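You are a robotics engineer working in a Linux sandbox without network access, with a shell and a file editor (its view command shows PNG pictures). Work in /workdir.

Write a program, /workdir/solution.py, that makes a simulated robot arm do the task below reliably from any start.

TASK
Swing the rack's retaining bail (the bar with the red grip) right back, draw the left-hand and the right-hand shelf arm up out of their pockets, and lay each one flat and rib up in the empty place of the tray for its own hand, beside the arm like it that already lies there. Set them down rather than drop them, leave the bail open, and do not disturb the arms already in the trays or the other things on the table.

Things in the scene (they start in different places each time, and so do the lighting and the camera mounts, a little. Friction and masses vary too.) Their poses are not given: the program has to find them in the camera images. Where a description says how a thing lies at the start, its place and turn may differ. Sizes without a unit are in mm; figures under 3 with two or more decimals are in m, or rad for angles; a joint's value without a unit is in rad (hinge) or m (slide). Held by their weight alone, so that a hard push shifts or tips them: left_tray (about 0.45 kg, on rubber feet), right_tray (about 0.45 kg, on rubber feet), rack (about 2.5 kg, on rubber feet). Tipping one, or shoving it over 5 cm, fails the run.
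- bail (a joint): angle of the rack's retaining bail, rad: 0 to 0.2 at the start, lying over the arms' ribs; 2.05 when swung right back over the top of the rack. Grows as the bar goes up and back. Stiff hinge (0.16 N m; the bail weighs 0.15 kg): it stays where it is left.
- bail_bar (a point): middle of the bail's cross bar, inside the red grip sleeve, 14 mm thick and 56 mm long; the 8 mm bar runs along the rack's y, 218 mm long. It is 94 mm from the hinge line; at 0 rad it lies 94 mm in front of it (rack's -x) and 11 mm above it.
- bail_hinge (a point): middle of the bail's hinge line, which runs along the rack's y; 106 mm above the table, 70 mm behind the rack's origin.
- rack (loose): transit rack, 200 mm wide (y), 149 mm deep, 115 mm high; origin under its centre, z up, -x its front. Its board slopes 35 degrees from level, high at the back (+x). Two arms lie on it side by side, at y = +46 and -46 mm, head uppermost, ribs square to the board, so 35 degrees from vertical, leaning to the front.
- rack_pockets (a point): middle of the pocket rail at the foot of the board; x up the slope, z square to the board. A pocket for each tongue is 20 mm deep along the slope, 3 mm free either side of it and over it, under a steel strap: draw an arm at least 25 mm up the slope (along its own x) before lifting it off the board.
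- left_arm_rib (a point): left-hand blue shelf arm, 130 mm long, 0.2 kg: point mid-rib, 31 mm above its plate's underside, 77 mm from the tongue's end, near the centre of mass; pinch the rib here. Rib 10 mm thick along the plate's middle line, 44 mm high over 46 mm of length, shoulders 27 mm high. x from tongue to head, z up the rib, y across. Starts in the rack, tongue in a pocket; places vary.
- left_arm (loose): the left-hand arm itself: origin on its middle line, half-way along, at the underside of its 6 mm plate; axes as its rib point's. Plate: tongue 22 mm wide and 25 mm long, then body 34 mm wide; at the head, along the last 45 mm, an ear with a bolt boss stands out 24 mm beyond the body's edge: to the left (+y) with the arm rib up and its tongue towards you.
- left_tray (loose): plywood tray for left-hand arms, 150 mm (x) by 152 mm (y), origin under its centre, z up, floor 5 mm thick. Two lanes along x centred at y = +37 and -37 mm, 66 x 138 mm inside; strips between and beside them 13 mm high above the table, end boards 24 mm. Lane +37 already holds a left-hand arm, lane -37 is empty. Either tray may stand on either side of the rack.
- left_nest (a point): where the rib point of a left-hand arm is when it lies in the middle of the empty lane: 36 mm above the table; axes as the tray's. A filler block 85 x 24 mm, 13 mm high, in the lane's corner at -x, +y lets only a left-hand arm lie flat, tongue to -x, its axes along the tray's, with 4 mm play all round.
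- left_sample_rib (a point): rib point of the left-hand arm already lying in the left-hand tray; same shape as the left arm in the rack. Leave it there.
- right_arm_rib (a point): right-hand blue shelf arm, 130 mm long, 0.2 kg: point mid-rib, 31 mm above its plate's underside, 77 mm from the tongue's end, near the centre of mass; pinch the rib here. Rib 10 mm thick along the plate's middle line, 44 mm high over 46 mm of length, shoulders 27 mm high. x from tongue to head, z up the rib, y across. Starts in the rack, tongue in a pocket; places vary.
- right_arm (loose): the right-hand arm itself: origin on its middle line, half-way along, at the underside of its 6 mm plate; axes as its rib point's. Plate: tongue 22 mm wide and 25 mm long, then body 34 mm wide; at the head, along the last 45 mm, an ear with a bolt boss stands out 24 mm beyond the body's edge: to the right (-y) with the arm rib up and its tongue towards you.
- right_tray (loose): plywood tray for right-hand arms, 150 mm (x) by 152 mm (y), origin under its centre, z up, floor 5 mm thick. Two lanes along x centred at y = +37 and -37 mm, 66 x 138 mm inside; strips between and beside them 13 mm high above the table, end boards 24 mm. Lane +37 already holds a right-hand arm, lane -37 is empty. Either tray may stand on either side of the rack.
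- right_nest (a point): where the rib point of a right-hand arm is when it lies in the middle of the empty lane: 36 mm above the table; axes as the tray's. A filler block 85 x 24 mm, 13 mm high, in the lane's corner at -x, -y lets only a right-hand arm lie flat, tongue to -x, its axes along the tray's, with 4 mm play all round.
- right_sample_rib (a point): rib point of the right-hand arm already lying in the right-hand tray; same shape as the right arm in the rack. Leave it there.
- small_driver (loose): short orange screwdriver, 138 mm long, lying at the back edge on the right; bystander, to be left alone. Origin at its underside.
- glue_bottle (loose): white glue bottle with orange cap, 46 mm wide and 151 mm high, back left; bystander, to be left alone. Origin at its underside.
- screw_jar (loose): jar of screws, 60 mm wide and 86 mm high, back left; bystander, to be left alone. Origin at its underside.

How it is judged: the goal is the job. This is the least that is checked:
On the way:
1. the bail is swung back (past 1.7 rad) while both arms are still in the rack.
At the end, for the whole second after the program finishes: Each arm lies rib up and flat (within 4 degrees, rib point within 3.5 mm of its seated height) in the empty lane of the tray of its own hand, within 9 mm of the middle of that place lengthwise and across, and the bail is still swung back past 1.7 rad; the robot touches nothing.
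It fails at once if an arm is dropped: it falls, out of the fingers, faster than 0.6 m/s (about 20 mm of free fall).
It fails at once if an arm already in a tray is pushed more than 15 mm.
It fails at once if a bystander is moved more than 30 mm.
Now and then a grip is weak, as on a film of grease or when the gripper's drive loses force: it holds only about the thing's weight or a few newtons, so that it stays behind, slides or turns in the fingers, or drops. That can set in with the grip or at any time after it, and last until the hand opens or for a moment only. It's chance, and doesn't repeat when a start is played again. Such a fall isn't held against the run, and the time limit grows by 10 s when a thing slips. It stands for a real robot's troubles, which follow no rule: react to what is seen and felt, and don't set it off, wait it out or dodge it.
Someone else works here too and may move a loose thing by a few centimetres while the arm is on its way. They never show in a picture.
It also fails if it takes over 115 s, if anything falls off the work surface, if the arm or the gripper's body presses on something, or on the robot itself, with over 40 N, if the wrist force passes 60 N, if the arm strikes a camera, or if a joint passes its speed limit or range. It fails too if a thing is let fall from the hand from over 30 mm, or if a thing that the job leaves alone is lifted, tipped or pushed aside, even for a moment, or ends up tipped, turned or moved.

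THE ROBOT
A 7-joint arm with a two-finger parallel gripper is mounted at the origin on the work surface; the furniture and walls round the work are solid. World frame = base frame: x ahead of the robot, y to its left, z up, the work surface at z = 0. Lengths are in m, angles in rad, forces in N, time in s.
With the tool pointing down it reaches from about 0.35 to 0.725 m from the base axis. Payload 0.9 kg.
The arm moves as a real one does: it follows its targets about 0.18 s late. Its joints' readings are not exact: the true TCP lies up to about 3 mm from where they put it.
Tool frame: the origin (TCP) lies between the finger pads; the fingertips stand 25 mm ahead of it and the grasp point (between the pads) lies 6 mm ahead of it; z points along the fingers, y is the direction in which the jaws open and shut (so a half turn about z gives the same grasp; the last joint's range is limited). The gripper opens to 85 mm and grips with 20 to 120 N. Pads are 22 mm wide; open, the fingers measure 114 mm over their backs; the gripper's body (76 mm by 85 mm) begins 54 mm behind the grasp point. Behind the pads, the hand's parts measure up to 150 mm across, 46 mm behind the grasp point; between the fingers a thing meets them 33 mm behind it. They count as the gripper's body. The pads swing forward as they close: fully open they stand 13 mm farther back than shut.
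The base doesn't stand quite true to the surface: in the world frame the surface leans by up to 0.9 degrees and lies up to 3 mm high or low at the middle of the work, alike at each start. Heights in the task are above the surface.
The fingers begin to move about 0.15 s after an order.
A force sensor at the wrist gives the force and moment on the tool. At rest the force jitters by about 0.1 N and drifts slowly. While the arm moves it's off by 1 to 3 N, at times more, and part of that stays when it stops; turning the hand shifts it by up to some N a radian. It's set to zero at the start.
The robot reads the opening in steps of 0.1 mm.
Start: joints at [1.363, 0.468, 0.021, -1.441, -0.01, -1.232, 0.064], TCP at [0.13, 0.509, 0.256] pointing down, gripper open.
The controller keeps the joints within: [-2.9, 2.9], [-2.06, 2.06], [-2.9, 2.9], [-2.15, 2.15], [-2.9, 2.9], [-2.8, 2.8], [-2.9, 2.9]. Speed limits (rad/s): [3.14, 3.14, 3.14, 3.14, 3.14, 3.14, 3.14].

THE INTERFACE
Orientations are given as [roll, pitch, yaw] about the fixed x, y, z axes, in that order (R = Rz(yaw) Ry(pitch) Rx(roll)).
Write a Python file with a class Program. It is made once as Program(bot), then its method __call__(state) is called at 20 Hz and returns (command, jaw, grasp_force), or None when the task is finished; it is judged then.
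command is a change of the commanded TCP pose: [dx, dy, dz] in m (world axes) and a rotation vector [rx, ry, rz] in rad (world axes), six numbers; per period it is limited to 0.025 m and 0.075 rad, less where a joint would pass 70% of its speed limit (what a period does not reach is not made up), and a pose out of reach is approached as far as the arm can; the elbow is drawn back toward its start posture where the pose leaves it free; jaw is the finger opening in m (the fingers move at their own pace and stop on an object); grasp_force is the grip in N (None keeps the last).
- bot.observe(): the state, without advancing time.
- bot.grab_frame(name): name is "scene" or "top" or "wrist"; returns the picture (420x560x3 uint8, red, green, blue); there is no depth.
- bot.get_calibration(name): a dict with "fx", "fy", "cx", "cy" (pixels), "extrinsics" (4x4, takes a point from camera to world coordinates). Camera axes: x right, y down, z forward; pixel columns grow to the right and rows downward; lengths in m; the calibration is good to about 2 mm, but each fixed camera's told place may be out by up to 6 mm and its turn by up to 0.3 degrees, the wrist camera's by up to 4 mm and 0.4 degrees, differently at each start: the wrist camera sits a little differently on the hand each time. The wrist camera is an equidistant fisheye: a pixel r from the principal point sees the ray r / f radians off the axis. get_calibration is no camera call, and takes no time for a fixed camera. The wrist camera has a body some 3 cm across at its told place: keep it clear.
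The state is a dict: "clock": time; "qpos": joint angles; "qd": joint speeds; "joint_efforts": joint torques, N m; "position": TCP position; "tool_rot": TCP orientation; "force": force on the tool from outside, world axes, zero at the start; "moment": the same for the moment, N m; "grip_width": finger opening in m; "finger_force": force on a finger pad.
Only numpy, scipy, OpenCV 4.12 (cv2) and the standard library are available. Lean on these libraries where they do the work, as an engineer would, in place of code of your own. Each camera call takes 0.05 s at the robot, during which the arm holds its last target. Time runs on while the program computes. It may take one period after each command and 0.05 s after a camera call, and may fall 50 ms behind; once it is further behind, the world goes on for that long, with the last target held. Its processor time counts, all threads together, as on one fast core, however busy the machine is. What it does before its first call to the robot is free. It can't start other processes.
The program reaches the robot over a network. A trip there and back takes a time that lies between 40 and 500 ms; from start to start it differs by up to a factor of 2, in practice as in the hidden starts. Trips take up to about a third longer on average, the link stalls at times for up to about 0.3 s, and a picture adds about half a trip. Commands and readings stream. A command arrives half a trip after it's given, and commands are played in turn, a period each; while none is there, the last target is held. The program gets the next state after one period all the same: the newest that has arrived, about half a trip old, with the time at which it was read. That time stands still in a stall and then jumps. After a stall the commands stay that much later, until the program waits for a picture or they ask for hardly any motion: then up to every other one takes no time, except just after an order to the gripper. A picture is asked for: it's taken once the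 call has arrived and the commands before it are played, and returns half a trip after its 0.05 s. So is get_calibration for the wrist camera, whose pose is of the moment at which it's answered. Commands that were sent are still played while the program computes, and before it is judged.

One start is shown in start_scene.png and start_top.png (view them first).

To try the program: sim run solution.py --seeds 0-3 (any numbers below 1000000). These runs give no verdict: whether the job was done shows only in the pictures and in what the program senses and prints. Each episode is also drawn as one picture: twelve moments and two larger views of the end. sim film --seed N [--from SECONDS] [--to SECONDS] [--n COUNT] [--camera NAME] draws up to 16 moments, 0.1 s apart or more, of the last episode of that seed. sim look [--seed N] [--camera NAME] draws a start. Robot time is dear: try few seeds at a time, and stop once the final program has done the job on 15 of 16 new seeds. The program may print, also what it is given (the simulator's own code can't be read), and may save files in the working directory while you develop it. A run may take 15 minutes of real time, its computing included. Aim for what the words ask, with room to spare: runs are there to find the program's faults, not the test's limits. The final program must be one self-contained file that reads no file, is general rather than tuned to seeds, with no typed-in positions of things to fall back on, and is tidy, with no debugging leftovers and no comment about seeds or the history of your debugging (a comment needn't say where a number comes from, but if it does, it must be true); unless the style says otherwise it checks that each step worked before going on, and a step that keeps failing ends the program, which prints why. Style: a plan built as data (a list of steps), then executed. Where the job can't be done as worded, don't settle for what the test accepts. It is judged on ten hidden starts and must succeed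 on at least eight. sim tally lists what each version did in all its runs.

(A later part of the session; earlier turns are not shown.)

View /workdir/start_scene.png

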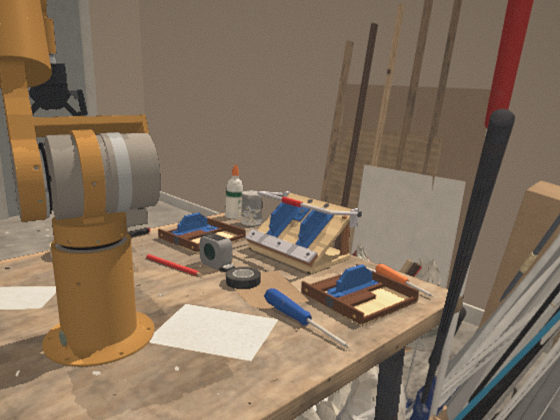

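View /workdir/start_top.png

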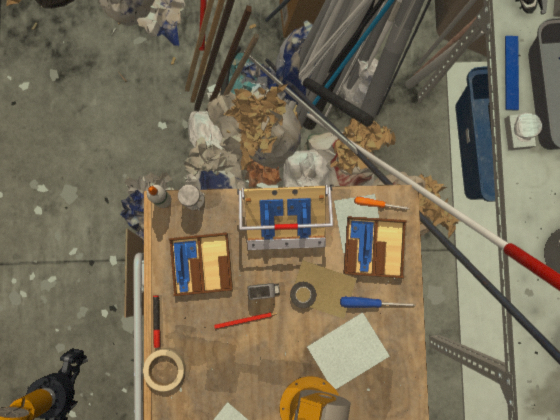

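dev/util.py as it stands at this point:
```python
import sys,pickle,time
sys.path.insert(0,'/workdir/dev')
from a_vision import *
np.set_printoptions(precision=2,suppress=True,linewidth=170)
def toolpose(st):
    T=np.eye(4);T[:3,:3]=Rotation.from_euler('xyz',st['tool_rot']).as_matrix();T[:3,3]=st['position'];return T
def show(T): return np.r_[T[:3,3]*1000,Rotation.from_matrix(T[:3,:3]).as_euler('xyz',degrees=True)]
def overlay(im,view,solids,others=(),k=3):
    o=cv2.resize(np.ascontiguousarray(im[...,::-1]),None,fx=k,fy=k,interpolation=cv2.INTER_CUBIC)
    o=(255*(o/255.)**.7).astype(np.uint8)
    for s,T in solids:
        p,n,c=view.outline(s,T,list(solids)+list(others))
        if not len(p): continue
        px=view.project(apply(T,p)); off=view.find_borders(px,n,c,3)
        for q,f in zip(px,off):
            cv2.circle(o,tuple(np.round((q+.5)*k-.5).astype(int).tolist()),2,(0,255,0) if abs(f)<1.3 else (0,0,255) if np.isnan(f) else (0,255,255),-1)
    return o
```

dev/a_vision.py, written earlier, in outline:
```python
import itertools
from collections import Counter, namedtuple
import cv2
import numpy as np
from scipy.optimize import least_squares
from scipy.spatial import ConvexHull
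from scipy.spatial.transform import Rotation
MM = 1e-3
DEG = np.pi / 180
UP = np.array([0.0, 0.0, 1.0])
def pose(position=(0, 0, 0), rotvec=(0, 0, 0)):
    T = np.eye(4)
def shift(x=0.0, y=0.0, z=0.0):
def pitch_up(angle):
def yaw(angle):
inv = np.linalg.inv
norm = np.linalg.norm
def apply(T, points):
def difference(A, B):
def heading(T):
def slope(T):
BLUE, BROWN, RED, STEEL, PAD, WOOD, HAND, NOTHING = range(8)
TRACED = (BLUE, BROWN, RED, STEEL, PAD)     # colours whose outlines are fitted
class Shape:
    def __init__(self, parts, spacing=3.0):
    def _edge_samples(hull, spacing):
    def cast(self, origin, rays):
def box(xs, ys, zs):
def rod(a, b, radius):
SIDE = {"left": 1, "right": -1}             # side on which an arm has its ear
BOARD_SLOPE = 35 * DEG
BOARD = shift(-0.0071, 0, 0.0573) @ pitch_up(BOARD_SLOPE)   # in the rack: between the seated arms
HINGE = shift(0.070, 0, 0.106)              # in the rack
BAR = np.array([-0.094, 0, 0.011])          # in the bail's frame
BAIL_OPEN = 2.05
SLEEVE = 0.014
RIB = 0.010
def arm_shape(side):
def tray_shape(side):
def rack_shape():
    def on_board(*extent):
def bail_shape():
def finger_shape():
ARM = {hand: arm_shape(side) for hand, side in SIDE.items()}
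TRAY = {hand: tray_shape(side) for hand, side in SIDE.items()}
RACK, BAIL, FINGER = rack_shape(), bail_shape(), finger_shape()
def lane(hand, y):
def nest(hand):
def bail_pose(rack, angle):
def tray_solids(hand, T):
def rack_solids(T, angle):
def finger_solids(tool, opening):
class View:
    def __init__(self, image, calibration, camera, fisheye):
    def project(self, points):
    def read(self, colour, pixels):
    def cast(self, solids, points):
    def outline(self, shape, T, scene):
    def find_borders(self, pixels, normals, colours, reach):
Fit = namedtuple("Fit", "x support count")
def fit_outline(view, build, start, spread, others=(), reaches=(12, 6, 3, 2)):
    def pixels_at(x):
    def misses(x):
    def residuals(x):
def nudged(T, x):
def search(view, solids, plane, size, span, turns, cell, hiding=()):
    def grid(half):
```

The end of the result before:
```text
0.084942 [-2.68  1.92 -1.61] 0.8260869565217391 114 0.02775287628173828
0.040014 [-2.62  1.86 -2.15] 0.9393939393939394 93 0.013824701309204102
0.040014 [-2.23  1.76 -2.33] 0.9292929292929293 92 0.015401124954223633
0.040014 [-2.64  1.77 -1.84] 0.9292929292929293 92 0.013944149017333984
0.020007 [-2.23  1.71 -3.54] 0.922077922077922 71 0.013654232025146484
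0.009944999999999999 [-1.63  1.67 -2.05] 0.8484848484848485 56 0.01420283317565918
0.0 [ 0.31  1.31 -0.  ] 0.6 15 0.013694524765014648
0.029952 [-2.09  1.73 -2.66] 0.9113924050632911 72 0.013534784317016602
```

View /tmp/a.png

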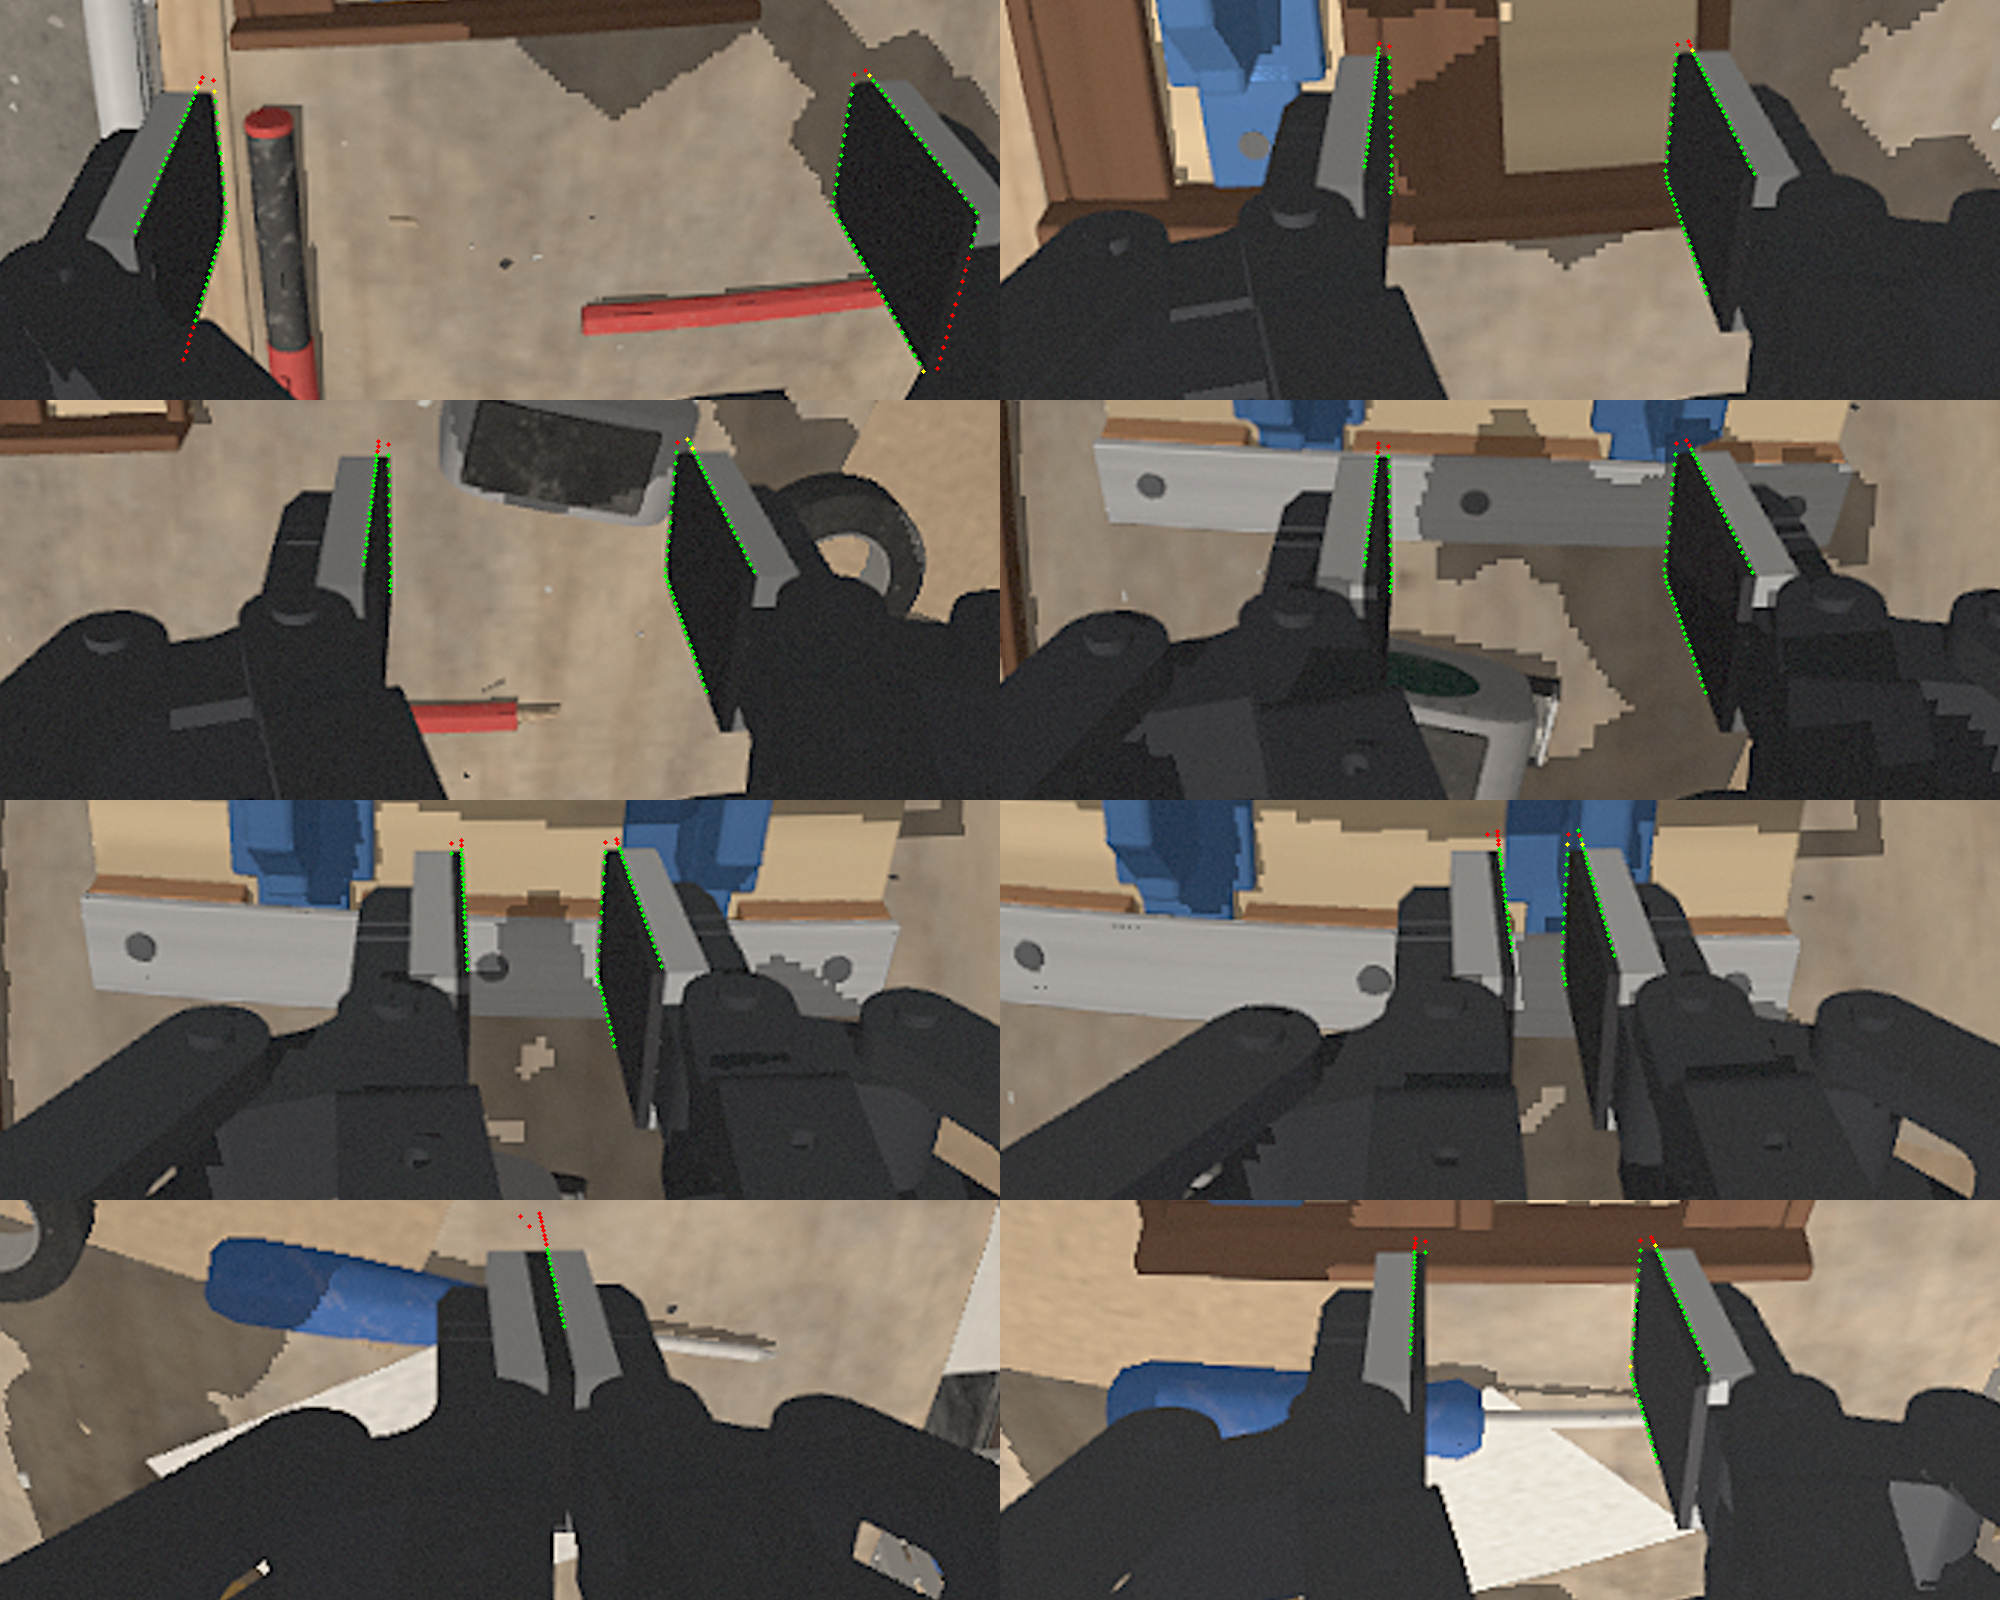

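```bash
cd /workdir && cat > dev/t2.py <<'E'
from util import *
log,sh=pickle.load(open('dev/probe1.pkl','rb'))
s=sh[0];v=View(s['im'],s['cal'],s['cal']['extrinsics'],False)
def rk(T,a=.1): return rack_solids(T,a)+[(ARM[h],T@BOARD@shift(0,-.046*SIDE[h])) for h in SIDE]
G=shift(.45,0,0);P={}
for n,f,z in (('left',lambda T:tray_solids('left',T),.013),('right',lambda T:tray_solids('right',T),.013),('rack',rk,.085)):
    t=time.time();sc,M=search(v,f(G),G@shift(z=z),.12,.45,np.arange(-40,41,4)*DEG,.003);P[n]=M@G;print(n,sc,show(P[n]),time.time()-t)
W=[s for s in sh if s['cam']=='wrist'];outs=[];res={}
for i,n in ((0,'left'),(1,'left'),(6,'right'),(7,'right'),(2,'rack'),(3,'rack'),(4,'rack'),(5,'rack')):
    s=W[i];tool=toolpose(s['st']);cam=tool@shift(.0025,-.0018,.002)@inv(tool)@s['cal']['extrinsics'];v=View(s['im'],s['cal'],cam,True);fs=finger_solids(tool,s['st']['grip_width'])
    t=time.time()
    if n!='rack':
        sc,M=search(v,tray_solids(n,P[n]),P[n]@shift(z=.01),.1,.06,np.arange(-15,16,3)*DEG,.002,fs);T=M@P[n]
        A=T@lane(n,.037)
        f=fit_outline(v,lambda x:[(TRAY[n],nudged(T,x))],np.zeros(6),[.005,.005,.004,.015,.015,.05],fs+[(ARM[n],A)]);T=nudged(T,f.x);A=T@lane(n,.037)
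        g=fit_outline(v,lambda x:[(ARM[n],nudged(A,x))],np.zeros(6),[.005,.005,.004,.015,.015,.05],fs+[(TRAY[n],T)]);A=nudged(A,g.x)
        print(i,n,sc,show(T),f.support,f.count,'arm',show(inv(T)@A),g.support,time.time()-t);so=[(TRAY[n],T),(ARM[n],A)];res[n]=(T,A)
    else:
        sc,M=search(v,rk(P[n]),P[n]@shift(z=.085),.12,.06,np.arange(-15,16,3)*DEG,.002,fs);T=M@P[n]
        f=fit_outline(v,lambda x:[(BAIL,bail_pose(nudged(T,x),.1+x[6]))],np.zeros(7),[.005,.005,.003,.015,.015,.05,.1],fs+rk(T)[2:],(16,8,4,2));T=nudged(T,f.x);a=.1+f.x[6];so=rack_solids(T,a)
        print(i,n,sc,show(T),a,f.support,f.count,time.time()-t);As={}
        for h in SIDE:
            A=T@BOARD@shift(0,-.046*SIDE[h])
            g=fit_outline(v,lambda x:[(ARM[h],nudged(A,x))],np.zeros(6),[.005,.005,.004,.015,.015,.05],fs+so[:2],(16,8,4,2));A=nudged(A,g.x);so.append((ARM[h],A));As[h]=A
            print('   ',h,show(A),show(inv(T)@A),g.support)
        res['rack']=(T,a,As)
    outs.append(overlay(s['im'],v,so,fs,2)[:700,100:1100])
pickle.dump(res,open('dev/res.pkl','wb'))
cv2.imwrite('/tmp/a.png',np.vstack([np.hstack(outs[i:i+2]) for i in (0,2)]))
cv2.imwrite('/tmp/b.png',np.vstack([np.hstack(outs[i:i+2]) for i in (4,6)]))
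E
python3 dev/t2.py
```

View /tmp/a.png

View /tmp/b.png

```text
left 0.9364892244338989 [405. 330.   0.   0.   0.   4.] 0.3061394691467285
right 0.943707287311554 [ 396. -156.    0.    0.    0.   -8.] 0.30077576637268066
rack 0.9076617956161499 [477. 114.   0.   0.   0.   0.] 0.27697086334228516
0 left 0.9557666778564453 [402.11 331.3   -1.02   0.    -0.22   3.31] 1.0 269 arm [-2.05 25.94  4.2   0.1  -0.09  0.43] 1.0 0.13137054443359375
1 left 0.8523550629615784 [402.76 330.8   -2.54  -0.12  -0.04   3.41] 1.0 242 arm [-1.97 26.24  3.16 -0.09 -0.14  0.48] 0.971830985915493 0.1491091251373291
6 right 0.9551833271980286 [ 393.34 -157.63    2.55   -0.65   -0.32   -8.34] 1.0 319 arm [ 0.12 48.21  3.79  0.1   0.35 -0.64] 1.0 0.13548564910888672
7 right 0.9356446266174316 [ 394.57 -157.73    3.07   -0.71   -0.22   -8.36] 0.8754098360655738 267 arm [-1.15 48.69  2.91  0.31  0.51 -0.47] 0.8805970149253731 0.13988518714904785
2 rack 0.9582868814468384 [472.3  114.98   1.84  -0.05  -0.11  -2.34] 0.19019754645273307 0.848314606741573 151 0.1566779613494873
    left [466.88  66.45  55.57  -1.13 -35.85  -1.37] [ -3.34 -48.75  53.7   -1.07 -35.74   0.93] 0.7924528301886793
    right [470.29 160.9   58.81  -0.11 -35.19  -2.21] [ -3.78  45.76  57.01  -0.06 -35.08   0.09] 0.9397590361445783
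3 rack 0.9450355172157288 [472.15 114.71   1.01  -0.16  -0.14  -2.17] 0.19516253141471324 0.8222222222222222 148 0.14361357688903809
    left [466.7   68.37  57.33  -0.46 -34.92  -2.05] [ -3.55 -46.68  56.19  -0.26 -34.78   0.01] 0.9661016949152542
    right [470.08 161.06  58.29   0.23 -35.28  -2.09] [ -3.69  46.07  57.42   0.44 -35.15  -0.03] 0.9605263157894737
4 rack 0.9338486194610596 [472.26 113.95   0.45  -0.15  -0.18  -2.15] 0.19479233964596418 0.8068181818181818 142 0.15980195999145508
    left [466.94  67.85  57.23  -0.25 -34.87  -2.32] [ -3.41 -46.42  56.67  -0.06 -34.69  -0.27] 0.953125
    right [469.95 160.25  58.44  -0.15 -35.27  -2.05] [ -3.87  46.02  58.12   0.03 -35.09  -0.  ] 0.9603960396039604
5 rack 0.9323732852935791 [472.13 113.82   0.99  -0.02  -0.24  -2.08] 0.19806841553049448 0.8181818181818182 144 0.14212846755981445
    left [466.57  67.91  58.75  -0.05 -35.22  -2.05] [ -3.65 -46.11  57.76  -0.03 -34.98   0.02] 0.9726027397260274
    right [470.45 160.46  57.68   0.03 -34.97  -1.86] [ -3.14  46.53  56.72   0.05 -34.74   0.21] 0.927536231884058
```

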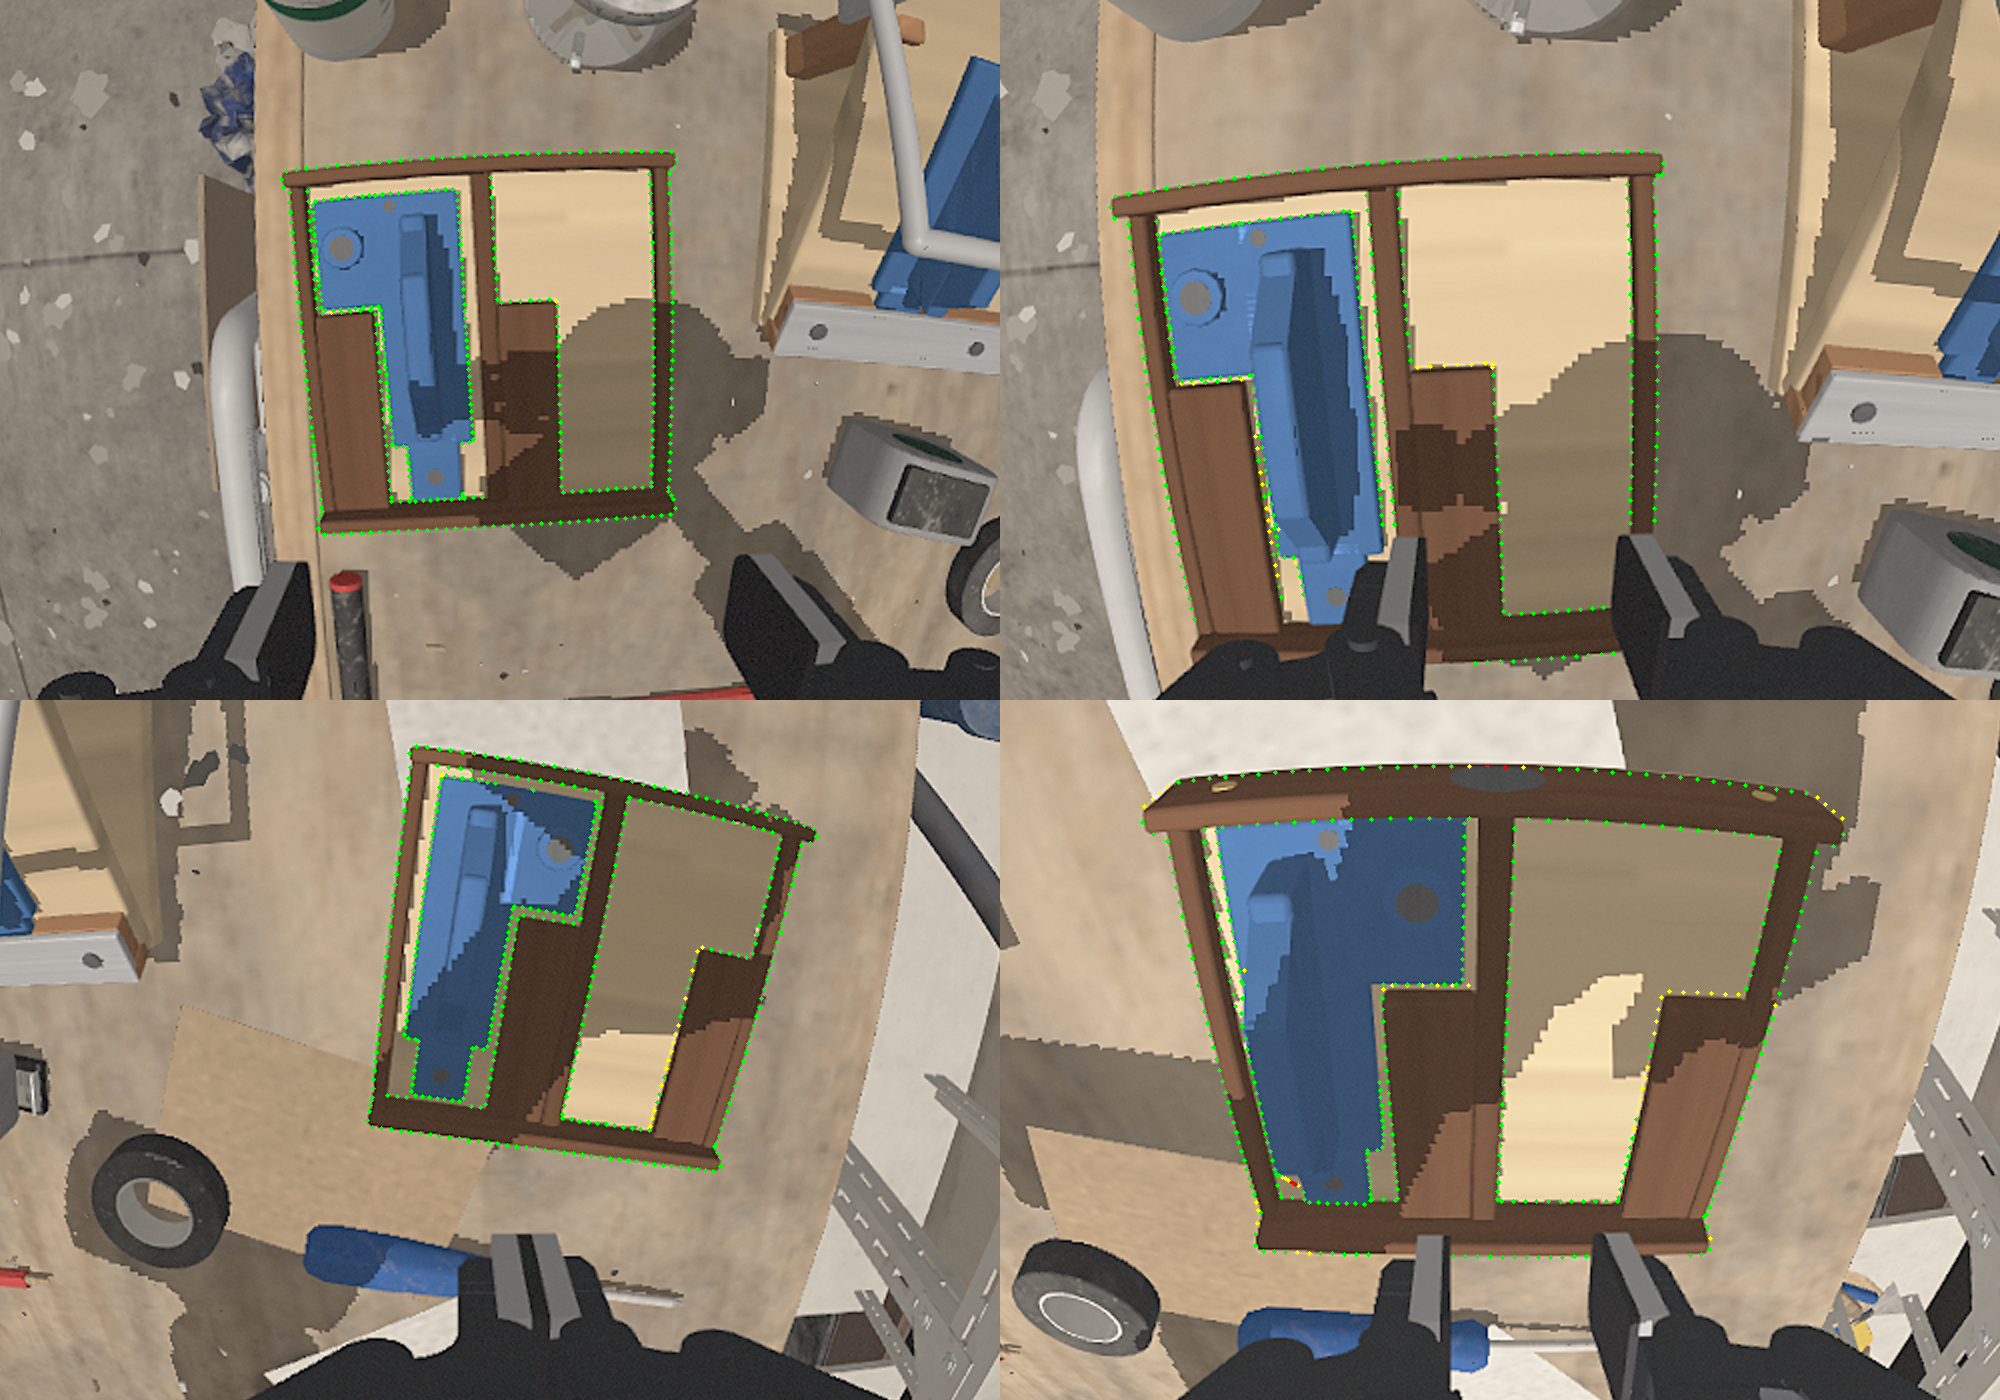

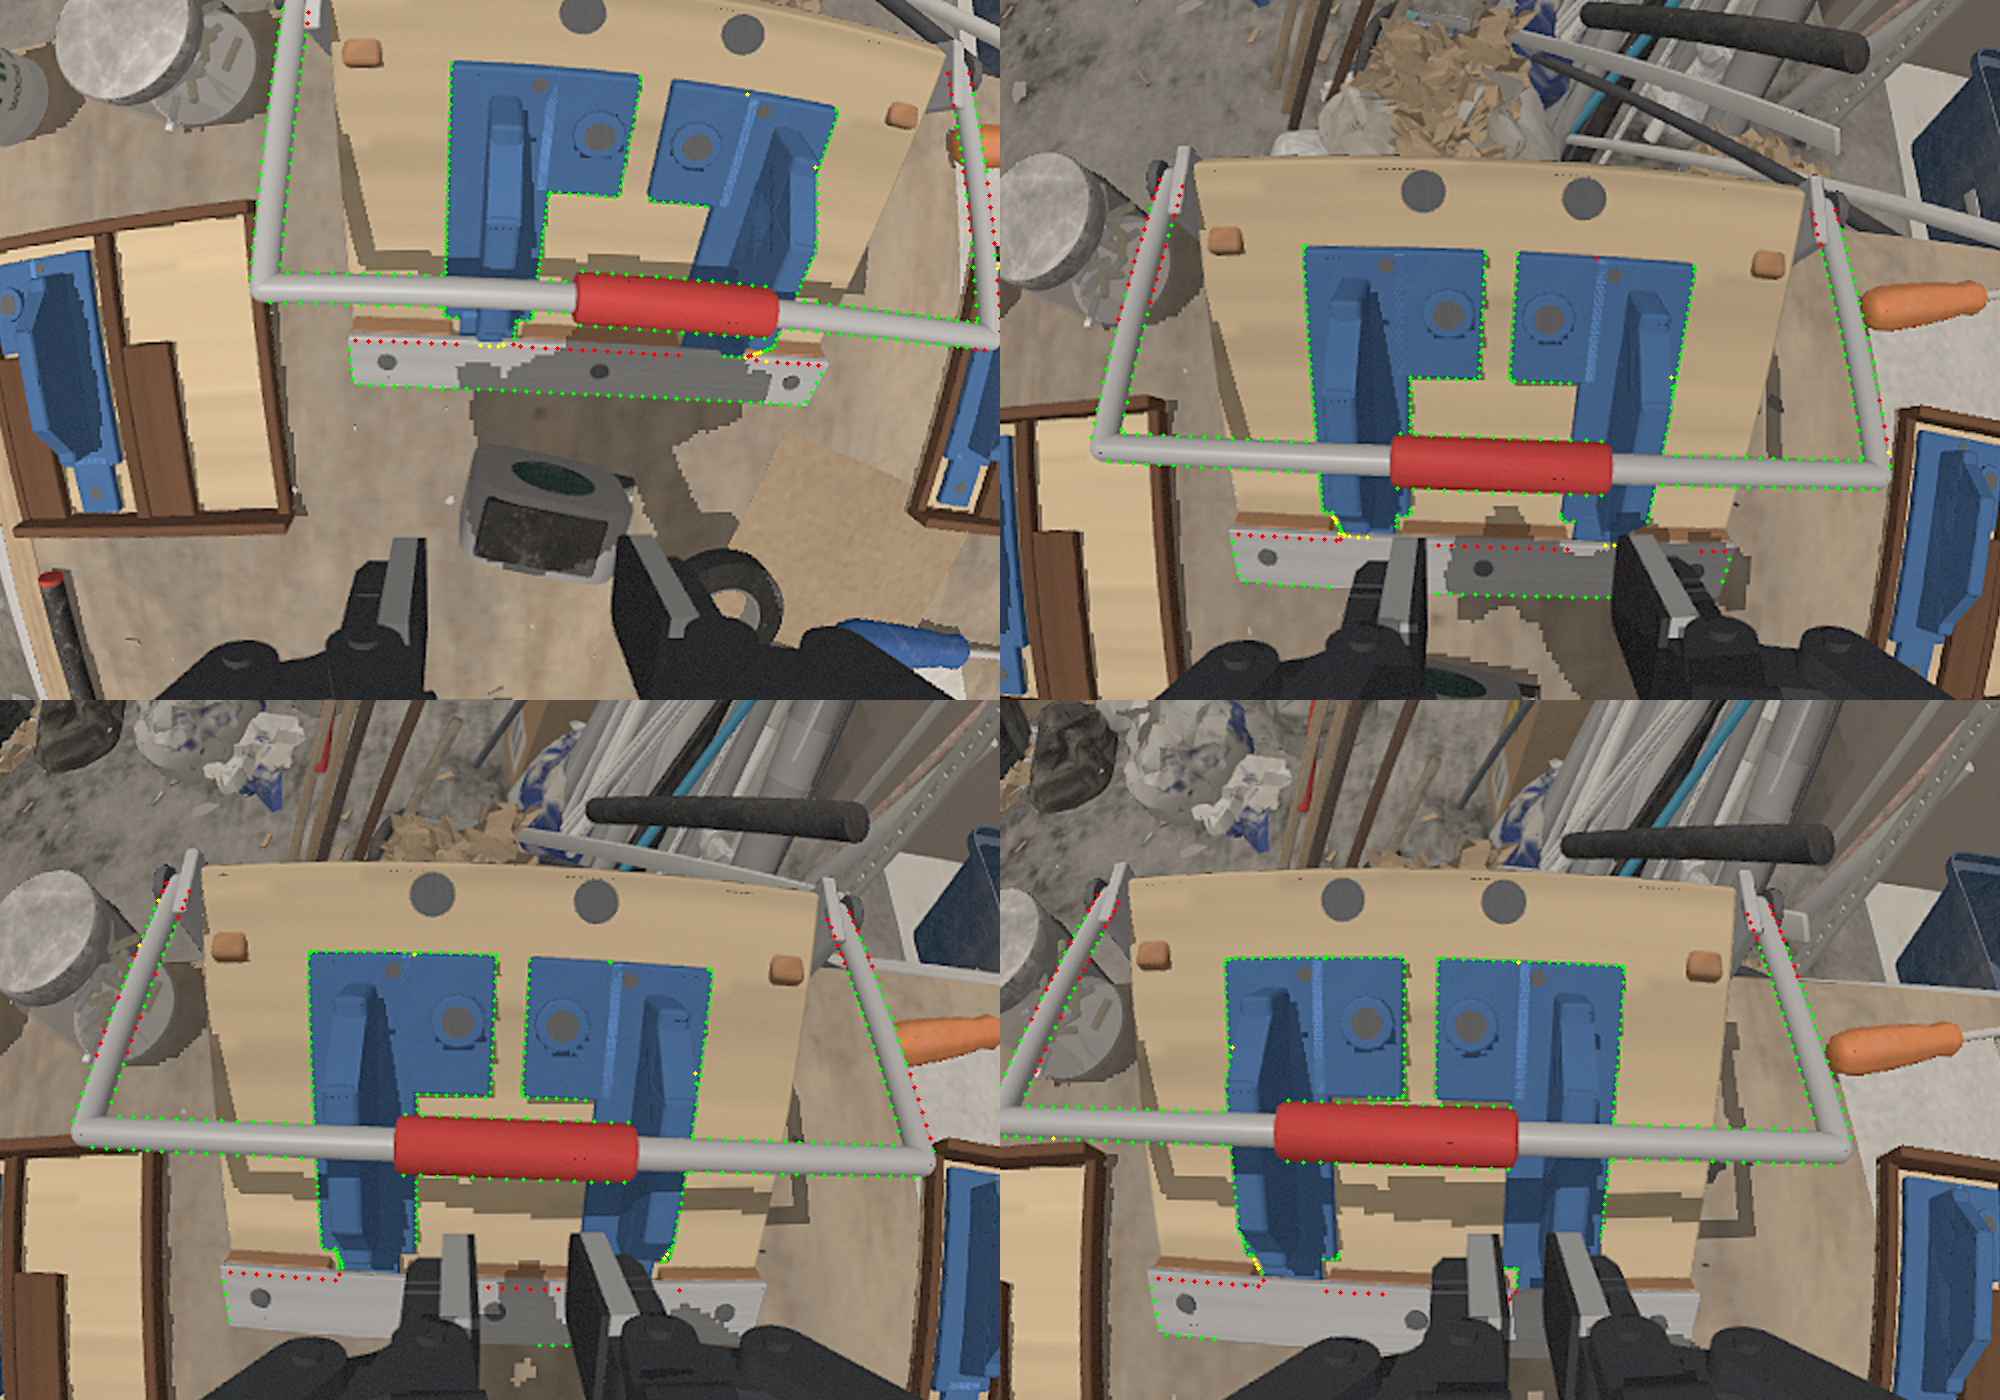

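```bash
cd /workdir && cat > dev/t3.py <<'E'
from util import *
import a_vision as av
log,sh=pickle.load(open('dev/probe1.pkl','rb'));res=pickle.load(open('dev/res.pkl','rb'))
W=[s for s in sh if s['cam']=='wrist'];V=[]
for s in W:
    tool=toolpose(s['st']);cam=tool@shift(.0025,-.0018,.002)@inv(tool)@s['cal']['extrinsics'];V.append((View(s['im'],s['cal'],cam,True),finger_solids(tool,s['st']['grip_width'])))
T,a,As=res['rack']
# rectify the mid-plane of ribs seen from the side, and the strap plane
def rect(i,T,ax,r0,r1,off,k=6):
    u,w=np.meshgrid(np.arange(r0[0],r0[1],1/k),np.arange(r1[1],r1[0],-1/k));p=np.zeros(u.shape+(3,));p[...,ax[0]]=u;p[...,ax[1]]=w;p[...,ax[2]]=off
    o=cv2.remap(np.ascontiguousarray(W[i]['im'][...,::-1]),V[i][0].project(apply(T,p*MM)).astype(np.float32),None,cv2.INTER_CUBIC);o=(255*(o/255.)**.5).astype(np.uint8)
    for x in range(r0[0],r0[1],10):
        cv2.putText(o,str(x),((x-r0[0])*k,12),0,.4,(0,255,255))
        for y in range(r1[0],r1[1],10): cv2.circle(o,((x-r0[0])*k,(r1[1]-y)*k),2,(0,255,255),-1);cv2.putText(o,str(y),(0,(r1[1]-y)*k),0,.4,(0,255,255))
    return o
o=[]
for i in (2,3,4):
    v,fs=V[i];A=res['left'][1];f=fit_outline(v,lambda x:[(ARM['left'],nudged(A,x))],np.zeros(6),[.003,.003,.003,.01,.01,.02],fs+[(TRAY['left'],res['left'][0])]);print(f.support)
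    o.append(rect(i,nudged(A,f.x),(0,2,1),(-70,70),(-10,60),5))
B=As['right']@shift(0,-.046)
o2=[rect(i,B,(0,1,2),(-90,-20),(-110,100),11,6) for i in (2,3)]
cv2.imwrite('/tmp/a.png',np.hstack([np.vstack(o)]+o2))
print(show(inv(T)@B))
E
python3 dev/t3.py
```

View /tmp/a.png

```text
0.9365079365079365
0.8208955223880597
0.8135593220338984
[ -2.95   0.53  56.68   0.05 -34.74   0.21]
```

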